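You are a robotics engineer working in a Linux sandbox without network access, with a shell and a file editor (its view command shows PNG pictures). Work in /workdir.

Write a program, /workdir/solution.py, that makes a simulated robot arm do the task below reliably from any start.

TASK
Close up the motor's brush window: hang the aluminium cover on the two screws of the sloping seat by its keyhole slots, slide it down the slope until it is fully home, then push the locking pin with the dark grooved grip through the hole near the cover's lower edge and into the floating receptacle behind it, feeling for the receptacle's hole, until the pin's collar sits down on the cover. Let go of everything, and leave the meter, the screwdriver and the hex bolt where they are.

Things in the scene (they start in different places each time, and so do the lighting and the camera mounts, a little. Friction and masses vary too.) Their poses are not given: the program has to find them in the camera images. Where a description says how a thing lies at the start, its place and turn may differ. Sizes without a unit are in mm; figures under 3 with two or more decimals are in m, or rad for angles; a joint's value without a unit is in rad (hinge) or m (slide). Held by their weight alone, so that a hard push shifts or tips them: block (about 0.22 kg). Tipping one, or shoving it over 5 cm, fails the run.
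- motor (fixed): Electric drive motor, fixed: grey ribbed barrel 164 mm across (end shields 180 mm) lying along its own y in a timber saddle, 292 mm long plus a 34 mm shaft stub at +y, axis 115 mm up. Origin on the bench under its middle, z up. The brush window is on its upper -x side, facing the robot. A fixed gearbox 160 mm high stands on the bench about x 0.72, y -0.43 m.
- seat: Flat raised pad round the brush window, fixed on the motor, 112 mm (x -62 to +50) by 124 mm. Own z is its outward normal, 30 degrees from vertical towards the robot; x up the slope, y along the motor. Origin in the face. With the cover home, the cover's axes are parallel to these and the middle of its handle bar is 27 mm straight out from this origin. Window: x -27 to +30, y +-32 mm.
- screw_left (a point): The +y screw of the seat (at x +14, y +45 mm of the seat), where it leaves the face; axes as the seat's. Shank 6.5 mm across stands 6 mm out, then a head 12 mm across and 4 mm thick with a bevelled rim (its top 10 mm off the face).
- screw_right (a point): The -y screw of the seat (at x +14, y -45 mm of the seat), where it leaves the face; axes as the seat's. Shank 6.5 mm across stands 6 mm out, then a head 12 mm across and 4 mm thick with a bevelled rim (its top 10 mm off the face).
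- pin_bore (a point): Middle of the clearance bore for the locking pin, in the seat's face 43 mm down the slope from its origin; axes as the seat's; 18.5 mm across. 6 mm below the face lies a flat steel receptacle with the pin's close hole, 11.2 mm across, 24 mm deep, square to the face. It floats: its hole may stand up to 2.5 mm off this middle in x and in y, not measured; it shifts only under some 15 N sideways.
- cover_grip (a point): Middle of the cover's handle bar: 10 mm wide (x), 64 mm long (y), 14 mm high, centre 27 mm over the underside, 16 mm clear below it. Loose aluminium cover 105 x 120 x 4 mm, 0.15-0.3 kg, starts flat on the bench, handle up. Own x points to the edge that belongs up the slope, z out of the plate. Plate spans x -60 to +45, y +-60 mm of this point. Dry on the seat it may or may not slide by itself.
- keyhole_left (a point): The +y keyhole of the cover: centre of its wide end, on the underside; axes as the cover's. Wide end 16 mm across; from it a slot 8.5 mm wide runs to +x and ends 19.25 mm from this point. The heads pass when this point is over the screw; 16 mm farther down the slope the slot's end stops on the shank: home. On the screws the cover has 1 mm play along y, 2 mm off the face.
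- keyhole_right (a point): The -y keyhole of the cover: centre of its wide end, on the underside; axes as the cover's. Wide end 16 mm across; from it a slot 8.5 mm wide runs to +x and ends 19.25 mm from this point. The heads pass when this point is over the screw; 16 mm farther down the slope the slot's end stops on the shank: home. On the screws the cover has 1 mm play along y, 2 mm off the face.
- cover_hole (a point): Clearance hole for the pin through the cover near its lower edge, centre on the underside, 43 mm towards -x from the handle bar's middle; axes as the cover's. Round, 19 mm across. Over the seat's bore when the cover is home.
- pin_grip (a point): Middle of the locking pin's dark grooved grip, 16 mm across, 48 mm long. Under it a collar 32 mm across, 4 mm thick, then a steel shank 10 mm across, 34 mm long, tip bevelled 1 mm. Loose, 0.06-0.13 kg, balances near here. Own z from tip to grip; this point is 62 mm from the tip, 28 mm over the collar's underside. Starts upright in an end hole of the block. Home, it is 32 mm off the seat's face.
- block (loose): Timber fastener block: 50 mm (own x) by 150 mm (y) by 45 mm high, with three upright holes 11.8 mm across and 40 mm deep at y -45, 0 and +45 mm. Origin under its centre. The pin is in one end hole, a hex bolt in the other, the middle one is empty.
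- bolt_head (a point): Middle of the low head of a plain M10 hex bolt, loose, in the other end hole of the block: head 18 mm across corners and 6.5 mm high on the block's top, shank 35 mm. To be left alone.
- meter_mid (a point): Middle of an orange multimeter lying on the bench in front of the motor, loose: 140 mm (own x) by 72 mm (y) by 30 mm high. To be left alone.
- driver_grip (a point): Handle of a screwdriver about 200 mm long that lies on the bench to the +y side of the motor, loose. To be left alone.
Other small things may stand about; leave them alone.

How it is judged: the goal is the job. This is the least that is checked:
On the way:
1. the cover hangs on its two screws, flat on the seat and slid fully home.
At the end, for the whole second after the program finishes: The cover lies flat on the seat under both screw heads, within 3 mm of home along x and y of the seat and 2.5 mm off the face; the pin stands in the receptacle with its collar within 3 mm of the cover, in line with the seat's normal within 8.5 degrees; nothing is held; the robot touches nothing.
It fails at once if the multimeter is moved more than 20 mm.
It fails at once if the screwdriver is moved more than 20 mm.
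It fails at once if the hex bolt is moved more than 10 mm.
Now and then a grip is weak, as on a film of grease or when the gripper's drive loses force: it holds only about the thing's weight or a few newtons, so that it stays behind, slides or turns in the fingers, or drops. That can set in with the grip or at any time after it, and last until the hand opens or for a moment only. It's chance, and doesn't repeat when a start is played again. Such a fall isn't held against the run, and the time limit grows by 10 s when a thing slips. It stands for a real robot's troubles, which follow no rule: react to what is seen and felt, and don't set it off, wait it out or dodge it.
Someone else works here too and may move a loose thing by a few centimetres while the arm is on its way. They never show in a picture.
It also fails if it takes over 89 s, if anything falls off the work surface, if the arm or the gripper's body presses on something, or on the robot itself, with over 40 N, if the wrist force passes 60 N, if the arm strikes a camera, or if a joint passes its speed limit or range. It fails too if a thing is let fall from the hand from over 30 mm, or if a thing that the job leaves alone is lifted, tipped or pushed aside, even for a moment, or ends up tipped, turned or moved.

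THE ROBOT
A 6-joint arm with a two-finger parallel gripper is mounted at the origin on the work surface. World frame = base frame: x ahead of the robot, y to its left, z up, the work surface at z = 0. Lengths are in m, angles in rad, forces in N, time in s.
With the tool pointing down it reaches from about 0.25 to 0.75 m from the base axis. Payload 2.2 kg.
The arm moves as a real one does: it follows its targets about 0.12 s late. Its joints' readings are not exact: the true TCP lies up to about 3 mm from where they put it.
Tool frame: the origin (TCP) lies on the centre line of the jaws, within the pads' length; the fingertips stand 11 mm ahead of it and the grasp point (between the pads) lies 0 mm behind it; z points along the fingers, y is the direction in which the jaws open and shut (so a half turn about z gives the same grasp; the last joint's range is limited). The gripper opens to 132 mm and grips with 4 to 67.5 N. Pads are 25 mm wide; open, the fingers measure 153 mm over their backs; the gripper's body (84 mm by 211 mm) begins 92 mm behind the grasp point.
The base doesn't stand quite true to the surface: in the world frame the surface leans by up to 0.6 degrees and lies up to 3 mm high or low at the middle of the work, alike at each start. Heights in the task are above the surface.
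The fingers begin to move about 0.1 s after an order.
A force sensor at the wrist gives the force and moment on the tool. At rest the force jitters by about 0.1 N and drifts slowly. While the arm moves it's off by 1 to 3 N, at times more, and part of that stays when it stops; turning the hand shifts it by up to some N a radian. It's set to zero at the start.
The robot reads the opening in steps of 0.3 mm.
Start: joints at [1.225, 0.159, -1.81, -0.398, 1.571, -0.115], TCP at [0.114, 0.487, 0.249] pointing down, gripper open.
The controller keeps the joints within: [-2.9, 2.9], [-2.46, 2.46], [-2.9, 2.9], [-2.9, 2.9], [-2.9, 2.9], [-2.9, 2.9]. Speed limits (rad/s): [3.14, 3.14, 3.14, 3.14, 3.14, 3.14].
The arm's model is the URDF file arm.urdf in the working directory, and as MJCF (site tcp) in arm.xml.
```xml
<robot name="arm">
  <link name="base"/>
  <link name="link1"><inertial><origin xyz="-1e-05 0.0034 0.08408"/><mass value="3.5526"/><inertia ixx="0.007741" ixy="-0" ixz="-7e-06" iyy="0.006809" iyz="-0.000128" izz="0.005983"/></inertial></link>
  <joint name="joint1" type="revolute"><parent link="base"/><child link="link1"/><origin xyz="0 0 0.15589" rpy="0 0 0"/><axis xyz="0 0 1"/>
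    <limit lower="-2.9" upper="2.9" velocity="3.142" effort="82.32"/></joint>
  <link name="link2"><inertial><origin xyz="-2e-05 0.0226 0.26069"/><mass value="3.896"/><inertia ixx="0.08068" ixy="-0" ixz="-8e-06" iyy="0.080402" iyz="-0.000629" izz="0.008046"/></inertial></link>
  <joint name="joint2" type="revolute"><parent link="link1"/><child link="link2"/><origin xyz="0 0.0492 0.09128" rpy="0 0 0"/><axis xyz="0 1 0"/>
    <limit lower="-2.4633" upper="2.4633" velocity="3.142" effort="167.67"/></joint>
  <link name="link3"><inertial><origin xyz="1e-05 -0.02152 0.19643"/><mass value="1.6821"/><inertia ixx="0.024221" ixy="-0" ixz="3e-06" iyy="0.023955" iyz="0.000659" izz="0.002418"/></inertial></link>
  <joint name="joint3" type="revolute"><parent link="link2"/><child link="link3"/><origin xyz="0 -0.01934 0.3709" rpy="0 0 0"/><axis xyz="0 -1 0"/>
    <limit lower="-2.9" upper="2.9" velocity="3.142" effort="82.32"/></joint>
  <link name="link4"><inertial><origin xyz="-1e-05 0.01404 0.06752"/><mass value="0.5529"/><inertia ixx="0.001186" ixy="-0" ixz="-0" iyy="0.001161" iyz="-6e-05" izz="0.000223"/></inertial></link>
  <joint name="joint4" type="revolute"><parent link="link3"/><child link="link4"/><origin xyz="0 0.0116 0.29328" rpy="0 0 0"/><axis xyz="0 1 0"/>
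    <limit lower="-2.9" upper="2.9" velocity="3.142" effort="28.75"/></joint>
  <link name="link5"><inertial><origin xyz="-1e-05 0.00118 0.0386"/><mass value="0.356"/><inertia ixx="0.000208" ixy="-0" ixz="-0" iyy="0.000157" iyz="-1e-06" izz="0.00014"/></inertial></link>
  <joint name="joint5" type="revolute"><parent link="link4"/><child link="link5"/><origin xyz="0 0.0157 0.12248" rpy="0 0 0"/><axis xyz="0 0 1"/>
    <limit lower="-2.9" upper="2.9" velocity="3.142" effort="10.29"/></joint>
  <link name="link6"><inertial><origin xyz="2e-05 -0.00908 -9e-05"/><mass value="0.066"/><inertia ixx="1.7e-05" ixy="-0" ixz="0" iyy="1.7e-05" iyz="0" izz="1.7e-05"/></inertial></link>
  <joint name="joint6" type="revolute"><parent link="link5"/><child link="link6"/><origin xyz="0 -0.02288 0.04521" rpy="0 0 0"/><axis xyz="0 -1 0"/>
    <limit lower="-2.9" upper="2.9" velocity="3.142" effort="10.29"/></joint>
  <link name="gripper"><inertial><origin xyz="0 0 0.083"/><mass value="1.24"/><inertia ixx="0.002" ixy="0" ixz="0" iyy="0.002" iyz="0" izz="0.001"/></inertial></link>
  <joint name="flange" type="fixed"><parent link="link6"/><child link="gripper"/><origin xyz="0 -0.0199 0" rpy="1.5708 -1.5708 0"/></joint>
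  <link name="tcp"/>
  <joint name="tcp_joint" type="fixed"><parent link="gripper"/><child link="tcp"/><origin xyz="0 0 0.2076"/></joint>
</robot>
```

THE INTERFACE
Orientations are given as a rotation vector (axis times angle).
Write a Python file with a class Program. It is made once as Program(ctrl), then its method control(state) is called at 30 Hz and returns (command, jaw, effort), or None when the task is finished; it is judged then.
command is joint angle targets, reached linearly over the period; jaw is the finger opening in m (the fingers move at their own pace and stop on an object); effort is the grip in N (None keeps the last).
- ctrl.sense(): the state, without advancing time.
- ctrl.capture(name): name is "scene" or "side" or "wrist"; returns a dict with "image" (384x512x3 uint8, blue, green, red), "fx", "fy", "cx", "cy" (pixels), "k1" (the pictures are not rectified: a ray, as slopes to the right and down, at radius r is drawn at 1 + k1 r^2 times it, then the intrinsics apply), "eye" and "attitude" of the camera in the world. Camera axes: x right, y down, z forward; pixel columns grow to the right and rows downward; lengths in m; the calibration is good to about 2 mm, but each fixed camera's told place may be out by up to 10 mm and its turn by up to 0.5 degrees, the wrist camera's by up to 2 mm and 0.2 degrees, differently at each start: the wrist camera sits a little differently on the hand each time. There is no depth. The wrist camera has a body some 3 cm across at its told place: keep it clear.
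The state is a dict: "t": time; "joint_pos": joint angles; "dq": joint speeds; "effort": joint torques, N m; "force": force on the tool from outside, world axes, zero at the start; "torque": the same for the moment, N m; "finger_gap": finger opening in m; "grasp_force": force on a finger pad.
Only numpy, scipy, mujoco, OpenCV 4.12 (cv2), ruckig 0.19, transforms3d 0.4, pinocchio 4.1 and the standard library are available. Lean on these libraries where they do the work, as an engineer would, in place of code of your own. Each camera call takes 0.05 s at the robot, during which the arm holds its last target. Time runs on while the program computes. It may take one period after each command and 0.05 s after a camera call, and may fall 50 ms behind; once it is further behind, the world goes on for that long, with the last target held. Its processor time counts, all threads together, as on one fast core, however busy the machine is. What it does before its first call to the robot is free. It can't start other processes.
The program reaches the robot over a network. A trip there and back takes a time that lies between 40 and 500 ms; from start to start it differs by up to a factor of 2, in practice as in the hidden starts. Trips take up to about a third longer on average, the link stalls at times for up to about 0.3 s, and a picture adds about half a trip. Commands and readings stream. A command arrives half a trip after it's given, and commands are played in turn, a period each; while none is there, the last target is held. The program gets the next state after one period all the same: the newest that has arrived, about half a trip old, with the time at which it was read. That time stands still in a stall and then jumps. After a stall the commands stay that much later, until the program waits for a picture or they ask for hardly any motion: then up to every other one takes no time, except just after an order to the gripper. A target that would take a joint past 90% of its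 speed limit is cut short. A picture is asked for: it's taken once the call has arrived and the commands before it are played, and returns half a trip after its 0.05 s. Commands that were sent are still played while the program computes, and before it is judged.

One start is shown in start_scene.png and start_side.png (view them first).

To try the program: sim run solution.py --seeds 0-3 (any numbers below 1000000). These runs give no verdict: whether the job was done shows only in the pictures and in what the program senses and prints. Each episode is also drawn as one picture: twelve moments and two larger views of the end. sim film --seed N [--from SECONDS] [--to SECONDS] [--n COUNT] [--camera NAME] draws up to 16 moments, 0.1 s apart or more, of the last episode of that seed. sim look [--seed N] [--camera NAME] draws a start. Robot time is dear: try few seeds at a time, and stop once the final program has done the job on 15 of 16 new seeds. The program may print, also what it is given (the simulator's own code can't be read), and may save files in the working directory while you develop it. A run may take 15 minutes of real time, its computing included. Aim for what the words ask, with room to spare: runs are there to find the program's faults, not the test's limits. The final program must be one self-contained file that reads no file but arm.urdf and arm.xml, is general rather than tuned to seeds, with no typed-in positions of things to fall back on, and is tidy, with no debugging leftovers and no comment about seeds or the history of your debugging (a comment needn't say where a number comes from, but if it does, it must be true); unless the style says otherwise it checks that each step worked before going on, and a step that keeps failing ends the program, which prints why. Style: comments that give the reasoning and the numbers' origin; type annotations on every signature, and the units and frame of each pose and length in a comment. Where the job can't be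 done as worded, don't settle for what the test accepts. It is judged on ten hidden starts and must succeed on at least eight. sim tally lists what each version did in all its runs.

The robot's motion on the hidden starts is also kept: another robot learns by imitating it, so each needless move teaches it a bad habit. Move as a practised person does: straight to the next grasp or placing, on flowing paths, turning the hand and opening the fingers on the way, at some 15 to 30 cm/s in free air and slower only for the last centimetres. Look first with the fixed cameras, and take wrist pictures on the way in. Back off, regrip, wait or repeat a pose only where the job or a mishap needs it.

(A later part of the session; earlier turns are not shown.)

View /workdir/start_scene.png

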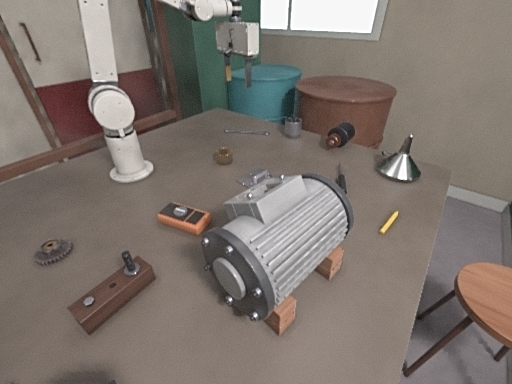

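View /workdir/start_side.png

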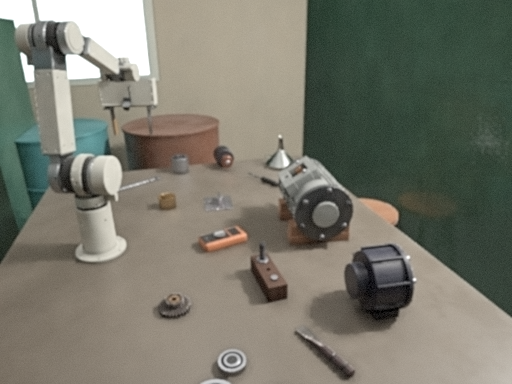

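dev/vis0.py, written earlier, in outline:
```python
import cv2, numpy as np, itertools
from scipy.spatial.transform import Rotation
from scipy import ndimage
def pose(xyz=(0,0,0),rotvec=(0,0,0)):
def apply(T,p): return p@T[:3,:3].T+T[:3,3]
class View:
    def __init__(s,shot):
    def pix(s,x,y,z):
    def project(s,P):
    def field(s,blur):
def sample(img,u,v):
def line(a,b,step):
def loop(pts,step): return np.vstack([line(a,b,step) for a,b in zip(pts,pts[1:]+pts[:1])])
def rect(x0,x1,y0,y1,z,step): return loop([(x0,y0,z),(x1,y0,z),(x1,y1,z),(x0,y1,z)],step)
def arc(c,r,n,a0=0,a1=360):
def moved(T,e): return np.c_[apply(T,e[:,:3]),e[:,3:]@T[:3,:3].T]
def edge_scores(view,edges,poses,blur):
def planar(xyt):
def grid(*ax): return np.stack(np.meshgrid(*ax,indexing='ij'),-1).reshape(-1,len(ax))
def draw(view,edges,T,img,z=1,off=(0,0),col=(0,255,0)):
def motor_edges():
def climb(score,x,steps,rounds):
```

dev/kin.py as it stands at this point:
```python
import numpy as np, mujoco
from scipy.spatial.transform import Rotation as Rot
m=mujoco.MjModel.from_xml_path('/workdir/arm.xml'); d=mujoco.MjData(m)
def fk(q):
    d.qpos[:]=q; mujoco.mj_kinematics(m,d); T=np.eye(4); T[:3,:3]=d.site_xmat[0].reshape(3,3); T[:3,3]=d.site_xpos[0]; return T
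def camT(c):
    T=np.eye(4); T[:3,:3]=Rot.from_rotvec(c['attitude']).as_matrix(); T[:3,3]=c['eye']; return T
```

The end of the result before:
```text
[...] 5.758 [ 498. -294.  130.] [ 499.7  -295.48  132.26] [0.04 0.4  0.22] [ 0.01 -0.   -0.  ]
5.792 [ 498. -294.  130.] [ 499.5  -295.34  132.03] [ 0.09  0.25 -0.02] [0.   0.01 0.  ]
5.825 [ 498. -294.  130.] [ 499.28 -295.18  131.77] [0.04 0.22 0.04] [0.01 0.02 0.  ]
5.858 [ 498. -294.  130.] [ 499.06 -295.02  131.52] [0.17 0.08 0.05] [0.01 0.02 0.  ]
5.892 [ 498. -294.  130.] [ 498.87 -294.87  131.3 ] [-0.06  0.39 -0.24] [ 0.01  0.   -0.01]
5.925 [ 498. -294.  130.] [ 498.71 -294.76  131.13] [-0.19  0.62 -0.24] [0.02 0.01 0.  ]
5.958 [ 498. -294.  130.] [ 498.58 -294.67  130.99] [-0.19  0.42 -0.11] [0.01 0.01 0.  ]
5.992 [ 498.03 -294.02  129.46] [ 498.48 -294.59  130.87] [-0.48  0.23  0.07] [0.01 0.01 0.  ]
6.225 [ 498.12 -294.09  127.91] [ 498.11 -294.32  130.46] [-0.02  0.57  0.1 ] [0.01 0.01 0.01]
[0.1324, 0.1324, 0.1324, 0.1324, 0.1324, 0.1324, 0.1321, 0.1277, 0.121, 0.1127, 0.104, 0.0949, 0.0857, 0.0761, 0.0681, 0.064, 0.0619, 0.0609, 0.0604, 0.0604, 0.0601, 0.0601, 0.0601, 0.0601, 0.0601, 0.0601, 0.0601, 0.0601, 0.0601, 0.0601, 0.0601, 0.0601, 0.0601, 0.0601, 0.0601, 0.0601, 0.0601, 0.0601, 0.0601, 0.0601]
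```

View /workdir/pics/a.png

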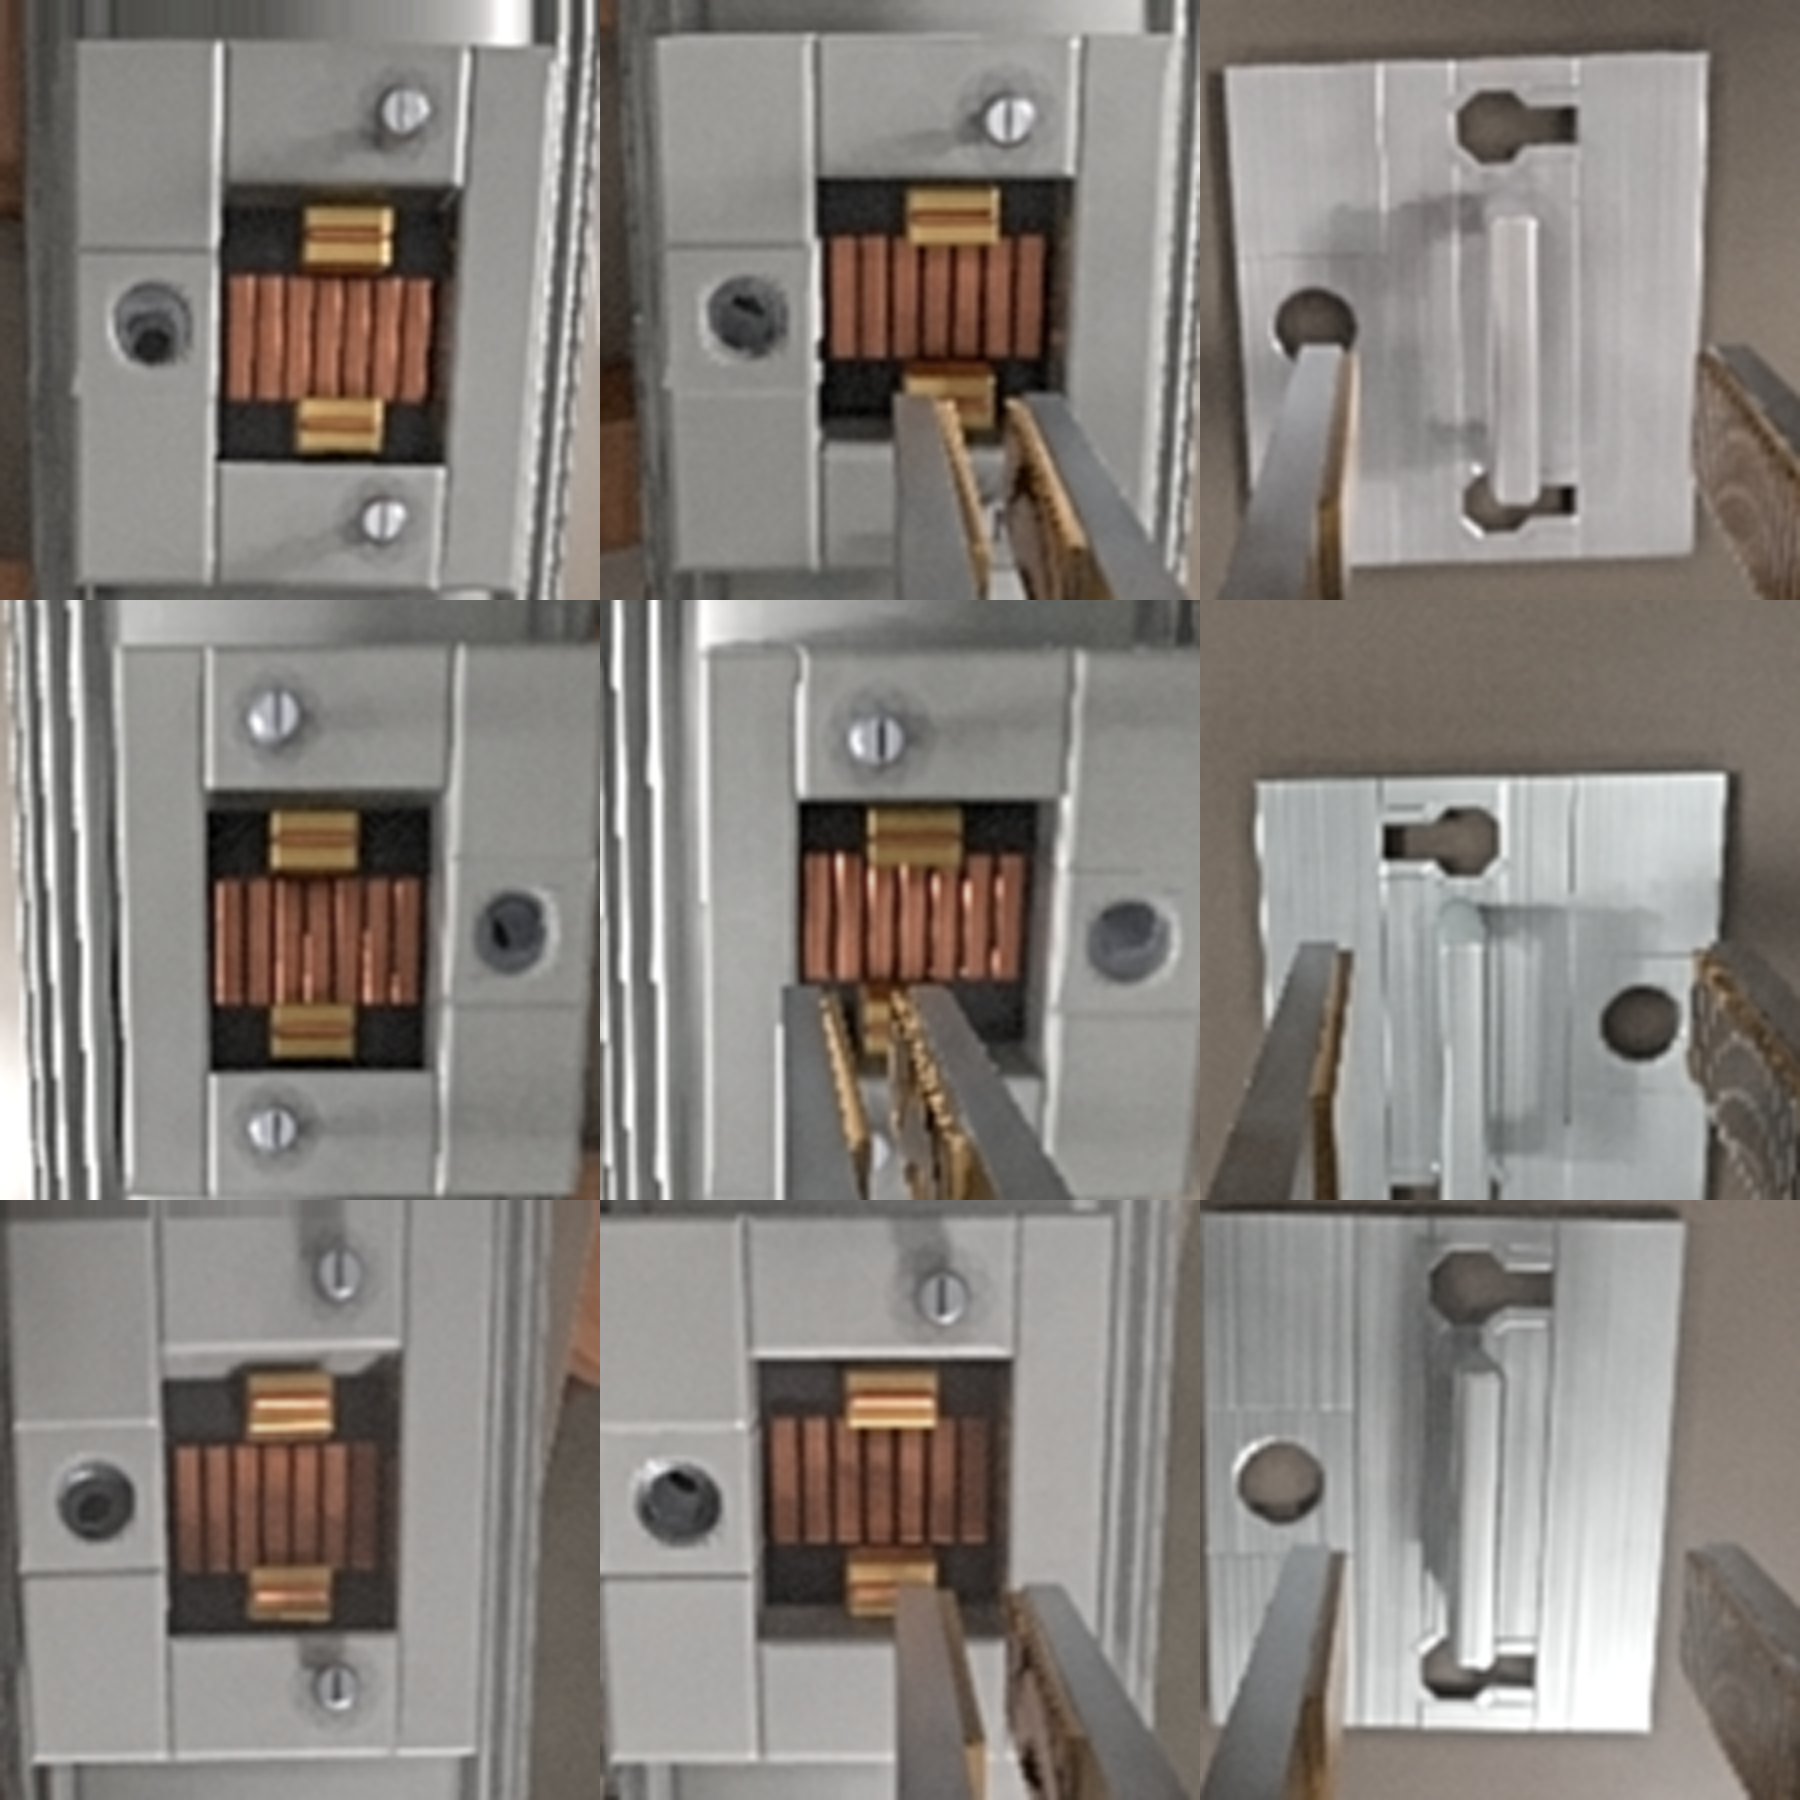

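```bash
cd /workdir; cat > dev/p1_vision.py <<'E'
"""Hang the cover on the motor's brush window and lock it with the pin.

The fixed cameras give rough poses. A wrist picture on each way in gives the fine pose, by fitting
the part's known edges. The held part and its goal are measured with the same camera, so the errors
of its mount and of the joint readings mostly cancel. The last millimetres are done by feel.

Units are m, rad, N and s, but for the shape helpers, which take mm like the drawing. A pose is a
4x4 matrix, in the world frame unless its comment says otherwise. The frames are:
  seat   as in the task: origin in the face, x up the slope, z out of the face.
  cover  axes as in the task, origin on the underside below the bar; at home it equals the seat's.
  pin    origin in the middle of the collar's underside, z from tip to grip.
  block  as in the task, turned so that the pin is at +y.
  tool   as in the task; the wrist camera sits on its +x side.
"""
from __future__ import annotations

import os
from collections.abc import Callable, Generator, Sequence
from typing import Any

import cv2
import mujoco
import numpy as np
import ruckig
from scipy.interpolate import BSpline
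from scipy.spatial.transform import Rotation

Array = np.ndarray
Vector = Sequence[float] | Array
Command = tuple[Array, float, float]  # joint targets (rad), jaw opening (m), grip (N)
Steps = Generator[Command, None, Any]  # a piece of the job: yields one command a period

MM = 1e-3
PERIOD = 1 / 30


class Mishap(Exception):
    """A step did not work; the text says what was seen or felt."""


# ------------------------------------------------------------------------------------- geometry

def pose(xyz: Vector = (0, 0, 0), rotvec: Vector = (0, 0, 0)) -> Array:
    """Pose from a position (m) and a rotation vector (rad)."""
    out = np.eye(4)
    out[:3, :3], out[:3, 3] = Rotation.from_rotvec(rotvec).as_matrix(), xyz
    return out


def inv(frame: Array) -> Array:
    return np.linalg.inv(frame)


def apply(frame: Array, points: Vector) -> Array:
    """Points (m) given in `frame`, expressed in its parent."""
    return np.asarray(points) @ frame[:3, :3].T + frame[:3, 3]


def turn_of(frame: Array) -> Array:
    """Rotation vector (rad) of a pose."""
    return Rotation.from_matrix(frame[:3, :3]).as_rotvec()


def planar(places: Array) -> Array:
    """Stack of poses from rows of x, y (m) and turn about z (rad)."""
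    out = np.tile(np.eye(4), (len(places), 1, 1))
    cos, sin = np.cos(places[:, 2]), np.sin(places[:, 2])
    out[:, 0, 0], out[:, 0, 1], out[:, 1, 0], out[:, 1, 1] = cos, -sin, sin, cos
    out[:, :2, 3] = places[:, :2]
    return out


def grid(*axes: Vector) -> Array:
    """Every combination of the axes' values, one to a row."""
    return np.stack(np.meshgrid(*axes, indexing="ij"), -1).reshape(-1, len(axes)).astype(float)


def span(half: float, step: float) -> Array:
    """Values from -half to half, 0 among them."""
    count = round(half / step)
    return np.arange(-count, count + 1) * step


# An edge model has one row per sample, in the part's frame: point (m), unit tangent, and the depth
# (m) of the wall that hangs below the edge on the right of the tangent, seen from +z.

def line(start: Vector, end: Vector, step: float, wall: float = 0.0) -> Array:
    """Edge samples `step` apart on a straight line; arguments in mm."""
    along = np.subtract(end, start)
    count = max(1, round(np.linalg.norm(along) / step))
    points = start + np.outer((np.arange(count) + 0.5) / count, along)
    return np.c_[points * MM, np.tile([*along / np.linalg.norm(along), wall * MM], (count, 1))]


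def rect(x0: float, x1: float, half_y: float, z: float, step: float, wall: float = 0.0) -> Array:
    """Edge samples round a rectangle; arguments in mm."""
    corners = [(x0, -half_y, z), (x1, -half_y, z), (x1, half_y, z), (x0, half_y, z)]
    return np.vstack([line(corners[i - 1], corners[i], step, wall) for i in range(4)])


def arc(centre: Vector, radius: float, count: int, wall: float = 0.0,
        degrees: tuple[float, float] = (0, 360)) -> Array:
    """Edge samples on a circle about z; lengths in mm."""
    angle = np.radians(degrees[0] + (degrees[1] - degrees[0]) * (np.arange(count) + 0.5) / count)
    cos, sin, zero = np.cos(angle), np.sin(angle), np.zeros(count)
    return np.c_[(np.c_[cos, sin, zero] * radius + centre) * MM, -sin, cos, zero, zero + wall * MM]


def hole(edges: Array) -> Array:
    """The same edges with the wall facing inwards."""
    return edges * [1, 1, 1, -1, -1, -1, 1]


def moved(frame: Array, edges: Array) -> Array:
    """Edges given in `frame`, expressed in its parent."""
    return np.c_[apply(frame, edges[:, :3]), edges[:, 3:6] @ frame[:3, :3].T, edges[:, 6]]


def box(x: Vector, y: Vector, z: Vector) -> Array:
    """Lattice of points (m) from coordinates in mm."""
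    return grid(x, y, z) * MM


# ---------------------------------------------------------------------------------------- parts
# Sizes are the task's, but for those marked "measured", which were read from the cameras' pictures.

AXIS_HEIGHT = 115 * MM  # motor axis over the bench
# Seat in the motor's frame. Its 109 mm from the axis is measured.
SEAT_ON_MOTOR = pose((0, 0, AXIS_HEIGHT), (0, -np.pi / 6, 0)) @ pose((0, 0, 109 * MM))
BORE = np.array([-43, 0, 0]) * MM  # seat frame
PIN_ON_BLOCK = pose((0, 45 * MM, 45 * MM))  # block frame
GEARBOX = box((630, 810), (-520, -340), (0, 160))  # world; a generous box round its given place


def motor_section(y: float) -> Array:
    """Frame (in the motor's) of its cross-section at y (mm), with z along the axis."""
    return pose((0, y * MM, AXIS_HEIGHT), (np.pi / 2, 0, 0))


# What the scene camera sees of the motor: hub and shields (their y and the hub's radius measured),
# the seat's box, and the run of the ribs.
MOTOR_EDGES = np.vstack([
    moved(motor_section(-142), arc((0, 0, 0), 38, 14)),
    moved(motor_section(-134), arc((0, 0, 0), 90, 18)),
    moved(motor_section(122), arc((0, 0, 0), 90, 5, degrees=(0, 100))),
    moved(SEAT_ON_MOTOR, rect(-62, 50, 62, 0, 22)),
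    *[moved(SEAT_ON_MOTOR, line((x, -62, 0), (x, -62, -40), 20)) for x in (-62, 50)],
    *[line((82 * np.cos(a), -100, 115 + 82 * np.sin(a)), (82 * np.cos(a), 100, 115 + 82 * np.sin(a)), 70)
      for a in np.radians([15, 40, 65])]])
MOTOR_HULL = np.vstack([
    *[apply(motor_section(y), arc((0, 0, 0), 92, 16)[:, :3]) for y in (-146, 146)],
    apply(SEAT_ON_MOTOR, box((-62, 50), (-62, 62), (0,))),
    box((-85, 85), (-115, 115), (0, 55))])  # the saddle, measured

SEAT_EDGES = np.vstack([
    rect(-62, 50, 62, 0, 5, wall=30), hole(rect(-27, 30, 32, 0, 3, wall=20)),
    hole(arc((-43, 0, 0), 9.25, 20, wall=6)), *[arc((14, y, 8.5), 6, 16) for y in (-45, 45)]])

COVER_EDGES = np.vstack([
    rect(-60, 45, 60, 4, 4, wall=4), hole(arc((-43, 0, 4), 9.5, 20, wall=4)),
    *[hole(edges) for y in (-45, 45) for edges in (
        arc((-2, y, 4), 8.2, 12, wall=4, degrees=(45, 315)), line((7, y - 4.25, 4), (17, y - 4.25, 4), 3, 4),
        line((17.25, y - 4, 4), (17.25, y + 4, 4), 3, 4), line((17, y + 4.25, 4), (7, y + 4.25, 4), 3, 4))]])
COVER_PLATE = box((-60, -8, 45), (-60, 0, 60), (0, 4))
COVER_BAR = box((-5, 5), (-33, 33), (4, 34))

BLOCK_TOP = rect(-25, 25, 75, 45, 6, wall=45)
BLOCK_FRAME = np.vstack([rect(-25, 25, 75, 45, 18), rect(-25, 25, 75, 0, 25),
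                         *[line((x, y, 0), (x, y, 45), 22) for x in (-25, 25) for y in (-75, 75)]])

PIN_BARRELS = ((5, -34, 0), (16, 0, 4), (8, 4, 52))  # shank, collar, grip: radius, from z, to z (mm)
PIN_POINTS = np.vstack([box((-r, r), (-r, r), (z0, z1)) for r, z0, z1 in PIN_BARRELS])


def pin_edges(eye: Array) -> Array:
    """Outline of the pin as seen from `eye` (m, pin frame), less what the pin itself hides."""
    across = np.array([-eye[1], eye[0], 0]) / max(np.hypot(eye[0], eye[1]), 1e-9)
    edges = [arc((0, 0, 4), 16, 40, wall=4), arc((0, 0, 52), 8, 14, wall=48), arc((0, 0, -33), 5, 8)]
    if eye[2] < 0:  # seen from the tip's side
        edges[0] = arc((0, 0, 0), 16, 40)
    edges += [line(side * r * across + (0, 0, z0), side * r * across + (0, 0, z1), 4)
              for r, z0, z1 in PIN_BARRELS for side in (-1, 1)]
    edges = np.vstack(edges)
    sight = eye - edges[:, :3]
    sight /= np.linalg.norm(sight, axis=1, keepdims=True)
    ray = edges[:, None, :3] / MM + sight[:, None] * np.arange(1, 90, 2)[:, None]  # mm
    radius, z = np.hypot(ray[..., 0], ray[..., 1]), ray[..., 2]
    hidden = np.any([(radius < r - 0.5) & (z > z0) & (z < z1) for r, z0, z1 in PIN_BARRELS], axis=(0, 2))
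    return edges[~hidden]


def finger_hulls(gap: float) -> list[Array]:
    """Corners (m, tool frame) of the two fingers at an opening of `gap` (m); the taper is measured."""
    y = gap / 2 / MM
    finger = np.vstack([box((-13, 13), (y - 1, y + 10), (11,)), box((-15, 15), (y - 1, y + 16), (-92,))])
    return [finger, finger * (1, -1, 1)]


HAND_BODY = box((-42, 0, 42), np.linspace(-106, 106, 7), (-92, -140))  # tool frame
BODY_ROW = 283  # the hand fills the wrist picture below this row (measured)


# --------------------------------------------------------------------------------------- vision

def sample(image: Array, u: Array, v: Array) -> Array:
    """Image values at pixel columns u and rows v (2-D arrays); 0 outside."""
    return cv2.remap(image, np.ascontiguousarray(u, np.float32), np.ascontiguousarray(v, np.float32),
                     cv2.INTER_LINEAR)


class View:
    """One picture with its camera."""

    def __init__(self, shot: dict[str, Any]) -> None:
        self.pose = pose(shot["eye"], shot["attitude"])
        self.lens = tuple(float(shot[key]) for key in ("fx", "fy", "cx", "cy", "k1"))
        self.image = shot["image"].astype(np.float32)
        self.clear = np.ones(self.image.shape[:2], np.float32)  # 0 where a known thing is in the way
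        self.clear[:3] = self.clear[-3:] = self.clear[:, :3] = self.clear[:, -3:] = 0
        self.tool = np.eye(4)  # for a wrist picture: the tool's pose as it was taken
        self._fields: dict[float, Array] = {}

    def pixels(self, x: Array, y: Array, z: Array) -> tuple[Array, Array]:
        """Columns and rows of points (m) in the camera's frame."""
        fx, fy, cx, cy, k1 = self.lens
        z = np.maximum(z, 0.01)
        u, v = x / z, y / z
        gain = 1 + k1 * np.minimum(u * u + v * v, 2)  # capped, so points far outside don't fold back in
        return u * gain * fx + cx, v * gain * fy + cy

    def project(self, points: Array) -> Array:
        """Pixels of world points (m)."""
        return np.stack(self.pixels(*np.moveaxis(apply(inv(self.pose), points), -1, 0)), -1)

    def eye_in(self, frame: Array) -> Array:
        """The camera's position (m) in `frame`."""
        return apply(inv(frame), self.pose[:3, 3])

    def hide(self, points: Array) -> None:
        """Ignore what the convex hull of world points (m) covers, and a rim of 3 pixels."""
        hull = cv2.convexHull(np.round(self.project(points)).astype(np.int32))
        cv2.fillConvexPoly(self.clear, hull, 0)
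        cv2.polylines(self.clear, [hull], True, 0, 5)
        self._fields.clear()

    def shows(self, points: Array) -> Array:
        """Which world points (m) fall on the usable part of the picture."""
        return sample(self.clear, *self.project(points).T[:, None])[0] > 0.99

    def values(self, image: Array, points: Array, poses: Array) -> Array:
        """Mean of `image` over a part's points (m, its frame), for each of its poses."""
        rows, points = (inv(self.pose) @ poses).astype(np.float32), points.astype(np.float32)
        return sample(image, *self.pixels(*[rows[:, i, :3] @ points.T + rows[:, i, 3:] for i in range(3)])).mean(1)

    def tints(self) -> tuple[Array, Array, Array]:
        """Log of green, red/green and green/blue, less the bench's, which takes out the lighting."""
        logs = np.log(cv2.GaussianBlur(self.image, (0, 0), 0.8) + 4)
        tints = logs @ np.float32([[0, 1, 0], [0, -1, 1], [-1, 1, 0]]).T
        bench = box(np.arange(150, 800, 20), np.arange(-550, 550, 20), (0,))
        pixels = self.project(bench[self.shows(bench)])
        return cv2.split(tints - np.median(sample(tints, *pixels.T[:, None])[0], axis=0))

    def edge_field(self, blur: float) -> Array:
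        """Edge directions as doubled-angle vectors: blind to the sign and nearly to the contrast."""
        if blur not in self._fields:
            logs = np.log(cv2.GaussianBlur(self.image, (0, 0), 0.8) + 12)
            gx, gy = (cv2.Sobel(logs, -1, *order, scale=1 / 8) for order in ((1, 0), (0, 1)))
            mean = np.full((1, 3), 1 / 3, np.float32)
            xx, xy, yy = (cv2.transform(product, mean) for product in (gx * gx, gx * gy, gy * gy))
            weight = self.clear / (xx + yy + 0.025 ** 2)  # the floor keeps noise from counting
            self._fields[blur] = cv2.GaussianBlur(cv2.merge([(xx - yy) * weight, 2 * xy * weight]), (0, 0), blur)
        return self._fields[blur]

    def edge_match(self, edges: Array, poses: Array, blur: float) -> Array:
        """For each pose, how well the edges lie along the picture's: about 0 by chance, at most 1."""
        rows, edges = (inv(self.pose) @ poses).astype(np.float32), edges.astype(np.float32)
        x, y, z = (rows[:, i, :3] @ edges[:, :3].T + rows[:, i, 3:] for i in range(3))
        tx, ty, tz = (rows[:, i, :3] @ edges[:, 3:6].T for i in range(3))
        du, dv = tx * z - x * tz, ty * z - y * tz
        field = sample(self.edge_field(blur), *self.pixels(x, y, z))
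        along = field[..., 0] * (dv * dv - du * du) - field[..., 1] * 2 * du * dv
        return (along / (du * du + dv * dv + 1e-12)).mean(1)


def search(score: Callable[[Array, float], Array], places: Array, steps: Vector,
           keep: int = 24) -> tuple[Array, float]:
    """Best planar pose and its score: try all `places` (x, y, turn), then climb from the best few.

    `score` takes a stack of poses and a blur (pixels); `steps` are the climb's first (m, m, rad).
    """
    scores = np.concatenate([score(planar(part), 3.0) for part in np.array_split(places, len(places) // 1000 + 1)])
    places = places[np.argsort(-scores)[:keep]]
    moves = grid(*[(-1, 0, 1)] * 3) * steps
    for scale, blur in ((1, 3.0), (1, 3.0), (0.5, 1.2), (0.5, 1.2), (0.5, 1.2), (0.25, 1.2)):
        tried = places[:, None] + moves * scale
        scores = score(planar(tried.reshape(-1, 3)), blur).reshape(len(places), -1)
        places = tried[np.arange(len(places)), scores.argmax(1)]
    return planar(places)[scores.max(1).argmax()], float(scores.max())


def crisp(view: View, edges: Array, frame: Array) -> Array:
    """The edges of a part at `frame` whose wall is out of sight; a visible wall doubles an edge."""
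    sight = view.eye_in(frame) - edges[:, :3]
    facing = (np.cross(edges[:, 3:6], (0, 0, 1)) * sight).sum(1) / np.linalg.norm(sight, axis=1)
    return edges[facing * edges[:, 6] < 0.4 * MM]  # about half a pixel


def refine(view: View, edges: Array, start: Array, spread: Vector) -> tuple[Array, float]:
    """Fit a part's pose to the picture's edges; also gives the share of its samples that agree.

    `spread` says how far `start` may be off along (m) and about (rad) the part's own axes.
    """
    edges = crisp(view, edges, start)
    edges = edges[view.shows(apply(start, edges[:, :3]))]
    if len(edges) < 12:
        return start, 0.0
    spread, offset = np.asarray(spread), np.zeros(6)  # offset: from `start`, in units of the spread

    def pixels(offset: Array, points: Array = edges[:, :3]) -> Array:
        return view.project(apply(start @ pose(*np.split(offset * spread, 2)), points))

    for reach in (3.5, 2.5, 2.0, 1.5):  # pixels searched to each side of the model's edge
        here = pixels(offset)
        tangent = pixels(offset, edges[:, :3] + 1e-4 * edges[:, 3:6]) - here
        tangent /= np.linalg.norm(tangent, axis=1, keepdims=True)
        normal = tangent[:, ::-1] * (1, -1)
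        ticks = span(reach + 0.75, 0.25)
        profile = np.mean([sample(view.image, *np.moveaxis(
            (here + shift * tangent)[:, None] + ticks[:, None] * normal[:, None], -1, 0))
            for shift in (-1, 0, 1)], axis=0)
        slope = np.linalg.norm(profile[:, 4:] - profile[:, :-4], axis=2)  # grey levels a pixel
        ticks = ticks[2:-2]
        peak = (slope * np.exp(-0.5 * (ticks / reach) ** 2))[:, 1:-1].argmax(1) + 1
        height = slope[np.arange(len(peak)), peak]
        flank = np.maximum(slope - 0.6 * height[:, None], 0) * (np.abs(ticks - ticks[peak, None]) <= 1)
        found = (flank @ ticks) / (flank.sum(1) + 1e-9)
        trust = np.clip(height / 40, 0, 1) ** 2  # noise makes slopes of up to about 12
        jacobian = np.stack([((pixels(offset + 1e-3 * unit) - here) * normal).sum(1) / 1e-3
                             for unit in np.eye(6)], 1)
        step = np.zeros(6)
        for _ in range(4):  # Cauchy weights; neighbouring samples err alike, so each counts as 1 pixel
            weight = trust / (1 + ((found - jacobian @ step) / (0.3 * reach)) ** 2)
            weighted = jacobian.T * weight
            step = np.linalg.solve(weighted @ jacobian + np.eye(6), weighted @ found - offset)
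        offset = offset + step
    agree = (np.abs(found - jacobian @ step) < 0.7) & (height > 15)
    return start @ pose(*np.split(offset * spread, 2)), float(agree.mean())


def bench_places(step: float, turns: Vector) -> Array:
    """Rows of x, y (m) and turn (rad, from `turns` in degrees) over the bench within the arm's reach."""
    places = grid(np.arange(0.1, 0.75, step), span(0.6, step), np.radians(turns))
    return places[np.abs(np.hypot(places[:, 0], places[:, 1]) - 0.52) < 0.25]


def spot_motor(view: View) -> tuple[Array, float]:
    """Rough pose of the motor, window towards the robot, from the scene camera; and its score."""
    places = grid(np.arange(0.45, 0.9, 0.012), span(0.25, 0.012), np.radians(span(36, 6)))
    return search(lambda poses, blur: view.edge_match(MOTOR_EDGES, poses, blur), places, (0.004, 0.004, 0.03))


def spot_cover(view: View) -> tuple[Array, float]:
    """Rough pose of the cover, but for quarter turns: a square patch that is bluer than the bench."""
    _, red, yellow = view.tints()
    blue = np.clip(-(2 * red + yellow) / 0.2, -0.15, 1) * view.clear
    inside = box(np.linspace(-50, 35, 5), span(48, 24), (4,))
    around = rect(-74, 59, 76, 0, 24)[:, :3]
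    return search(lambda poses, _: view.values(blue, inside, poses) - view.values(blue, around, poses),
                  bench_places(0.02, (-30, 0, 30)), (0.006, 0.006, 0.12))


def spot_block(view: View) -> tuple[Array, float]:
    """Rough pose of the block: a box redder and darker than the bench, with a thin dark upright."""
    light, red, yellow = view.tints()
    wood = (np.clip((red - 0.5 * np.maximum(yellow, 0)) / 0.08, 0, 1)  # not brass
            * np.clip(-light / 0.2, 0, 1) * np.clip((0.75 - red) / 0.2, 0, 1) * view.clear)  # not orange
    upright = np.clip(cv2.morphologyEx(light + red, cv2.MORPH_BLACKHAT, np.ones((1, 13))) / 0.5, 0, 1) * view.clear
    inside, around = box((-17, 0, 17), (-68, -22, 22, 68), (8, 40)), rect(-45, 45, 150, 22, 30)[:, :3]
    grip = box((0,), (45,), np.arange(58, 91, 8))

    def body(poses: Array) -> Array:
        return view.values(wood, inside, poses) - view.values(wood, around, poses)

    def whole(poses: Array, _: float) -> Array:
        return body(poses) + view.edge_match(BLOCK_FRAME, poses, 1.2) + 0.6 * view.values(upright, grip, poses)

    places = bench_places(0.015, np.arange(-90, 90, 22.5))
    places = places[np.argsort(-body(planar(places)))[:400]]
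    return search(whole, np.vstack([places, places + (0, 0, np.pi)]), (0.004, 0.007, 0.08), keep=40)


def locate(view: View, edges: Array, guess: Array, reach: float, turns: Array,
           spread: Vector) -> tuple[Array, float]:
    """Pose of a part within `reach` (m) and `turns` (rad) of `guess`, in that one's xy plane."""
    few = crisp(view, edges, guess)[::2]
    shift, _ = search(lambda poses, blur: view.edge_match(few, guess @ poses, blur),
                      grid(span(reach, 0.005), span(reach, 0.005), turns), (0.002, 0.002, 0.03))
    return refine(view, edges, guess @ shift, spread)


def find_receptacle(view: View, seat: Array) -> tuple[Array, float]:
    """Offset (m, seat frame x, y) of the receptacle's hole from the bore's middle, and the match.

    The hole's rim hardly shows, but its floor is black. Seen from near the axis, the black patch is
    where the rim's circle (6 mm down) and the floor's (30 mm down) overlap.
    """
    eye = view.eye_in(seat) - BORE
    spots = grid(span(9 * MM, 0.5 * MM), span(9 * MM, 0.5 * MM))  # in the receptacle's face

    def at_depth(depth: float) -> Array:
        return eye[:2] + (spots - eye[:2]) * (eye[2] + depth) / (eye[2] + 6 * MM)

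    spots = spots[np.linalg.norm(at_depth(0), axis=1) < 8 * MM]  # clear of the bore's own rim
    points = apply(seat, BORE + np.c_[spots, np.full(len(spots), -6 * MM)])
    if not view.shows(points).all():
        return np.zeros(2), 0.0
    dark = -np.log(sample(view.image, *view.project(points).T[:, None])[0].mean(1) + 20)
    offsets = grid(span(3.25 * MM, 0.25 * MM), span(3.25 * MM, 0.25 * MM))
    rim, floor = (np.linalg.norm(at_depth(depth * MM) - offsets[:, None], axis=2) for depth in (6, 30))
    black = np.clip(0.5 + (5.6 * MM - np.maximum(rim, floor)) / (1.5 * MM), 0, 1)  # with the lens's blur
    black -= black.mean(1, keepdims=True)
    dark -= dark.mean()
    match = black @ dark / (np.linalg.norm(black, axis=1) * np.linalg.norm(dark) + 1e-9)
    return offsets[match.argmax()], float(match.max())

E
cd dev; cat > t1.py <<'E'
from p1_vision import *
import pickle,glob,time
from vis0 import draw
from kin import fk
np.set_printoptions(precision=2,suppress=True,linewidth=150)
cv2.setNumThreads(1)
def show(v,e,T,z=3,n=200):
    c=np.round(v.project(T[:3,3]))-n//2
    im=cv2.resize(cv2.warpAffine(v.image.astype(np.uint8),np.float32([[1,0,-c[0]],[0,1,-c[1]]]),(n,n)),None,fx=z,fy=z,interpolation=cv2.INTER_CUBIC)
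    e=crisp(v,e,T);e=e[v.shows(apply(T,e[:,:3]))];draw(v,e,T,im,z,c);return im
R=[]
for f in sorted(glob.glob('../data/v*.pkl')):
    D=pickle.load(open(f,'rb'));L=D['log'];mount=inv(fk(L[0][0]['joint_pos']))@View(D['pics'][0][1]).pose;r=[];I=D['info']
    for n,s,i in D['pics'][3:]:
        v=View(s);v.tool=v.pose@inv(mount);v.clear[BODY_ROW:]=0
        for h in finger_hulls(L[i][0]['finger_gap']): v.hide(apply(v.tool,h))
        t=time.process_time();x=''
        if n[0]=='c': G=I['C'];e=COVER_EDGES;T,q=locate(v,e,G,.05,np.radians(span(24,6)),[.003,.003,.004,.01,.01,.05])
        if n[0]=='s': G=I['S'];e=SEAT_EDGES;T,q=locate(v,e,G,.03,np.radians(span(6,3)),[.003,.003,.004,.01,.01,.05]);x=find_receptacle(v,T);x=(x[0]*1e3,x[1],(v.eye_in(T)-BORE)*1e3)
        if n[0]=='p': G=I['B']@PIN_ON_BLOCK;e=np.vstack([moved(inv(PIN_ON_BLOCK),BLOCK_TOP),pin_edges(v.eye_in(G))]);T,q=locate(v,e,G,.05,np.radians(span(18,6)),[.003,.003,.004,.01,.01,.05])
        d=inv(G)@T;print(n,d[:3,3]*1e3,np.degrees(turn_of(d)),round(q,2),round(time.process_time()-t,2),x)
        if n in('cover_lo','seat_far','pin_lo'): r.append(show(v,e,T))
    R.append(np.hstack(r));print()
cv2.imwrite('../pics/a.png',np.vstack(R))
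E
OPENBLAS_NUM_THREADS=1 python3 t1.py
```

View /workdir/pics/a.png

```text
cover_hi [ 0.21 -3.44  3.02] [ 0.12 -0.    1.88] 0.98 0.11 
cover_hi2 [ 0.33 -3.46  2.87] [ 0.13 -0.    1.83] 0.98 0.1 
cover_lo [ 0.69 -3.42  2.98] [0.09 0.02 1.85] 0.98 0.1 
seat_far [ 8.88 -5.08 -1.78] [ 0.06 -0.28  0.4 ] 0.65 0.24 (array([-2.5 , -2.75]), 0.8938538032409038, array([ 17.73, -41.58, 299.27]))
seat_near [ 9.9  -5.68 -3.54] [ 0.14 -0.21  0.13] 0.77 0.17 (array([-3.  , -1.75]), 0.6251330162569204, array([ 26.05,  67.66, 254.95]))
seat_up [ 7.97 -5.32 -3.05] [ 0.06  0.06 -0.14] 0.65 0.17 (array([-1.  , -2.25]), 0.674240116179336, array([-21.59,  81.94, 305.28]))
pin_hi [-3.91  3.36 -0.19] [ 0.06  0.05 -0.22] 0.83 0.09 
pin_lo [-4.04  2.94  0.39] [ 0.22  0.03 -0.21] 0.94 0.07 

cover_hi [ 9.37 29.36  0.97] [-0.14  0.    1.06] 0.96 0.09 
cover_hi2 [ 9.49 29.39  1.93] [-0.2   0.    1.07] 0.96 0.08 
cover_lo [ 9.54 29.53  1.59] [ 0.04 -0.04  0.99] 0.91 0.09 
seat_far [-7.08  8.06  6.2 ] [ 0.14  0.01 -0.05] 0.83 0.15 (array([-1.5 , -1.75]), 0.7788895205827071, array([ 74.97,  33.37, 293.17]))
seat_near [-7.56  9.15  4.45] [ 0.05  0.16 -0.36] 0.81 0.15 (array([-3.25, -1.25]), 0.30794091832105247, array([ 86.07, -71.07, 246.58]))
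seat_up [-7.08 10.08  4.12] [ 0.16  0.09 -0.22] 0.82 0.17 (array([-3.25, -3.  ]), 0.8256267243389339, array([ 38.72, -85.68, 298.8 ]))
pin_hi [  3.55 -11.28  -2.85] [ 0.04  0.01 -0.34] 0.91 0.09 
pin_lo [  3.41 -11.41  -3.29] [-0.14  0.07 -0.51] 0.77 0.06 

cover_hi [-7.82  4.68  1.15] [-0.32  0.06 -1.06] 0.99 0.09 
cover_hi2 [-7.77  4.72  1.32] [-0.27 -0.02 -0.98] 0.99 0.08 
cover_lo [-7.53  4.89  1.78] [-0.33  0.   -1.02] 0.97 0.09 
seat_far [-6.11  0.87  1.35] [-0.04 -0.1   0.57] 0.82 0.18 (array([-2.25,  1.  ]), 0.5731666170660034, array([ 26.88, -44.42, 301.56]))
seat_near [-5.17 -0.65  1.12] [ 0.2  -0.05  0.78] 0.79 0.17 (array([-3.  ,  1.75]), 0.7671421602545064, array([ 42.17,  64.58, 251.68]))
seat_up [-5.65  0.25  2.26] [-0.1  -0.01  0.95] 0.85 0.17 (array([-3.25,  1.25]), 0.8179283815821194, array([ -8.1 ,  77.94, 297.09]))
pin_hi [-2.4  17.96 -0.37] [-0.24 -0.2   0.3 ] 0.81 0.09 
pin_lo [-2.16 18.06 -3.84] [-0.08 -0.2   0.82] 0.76 0.09
```

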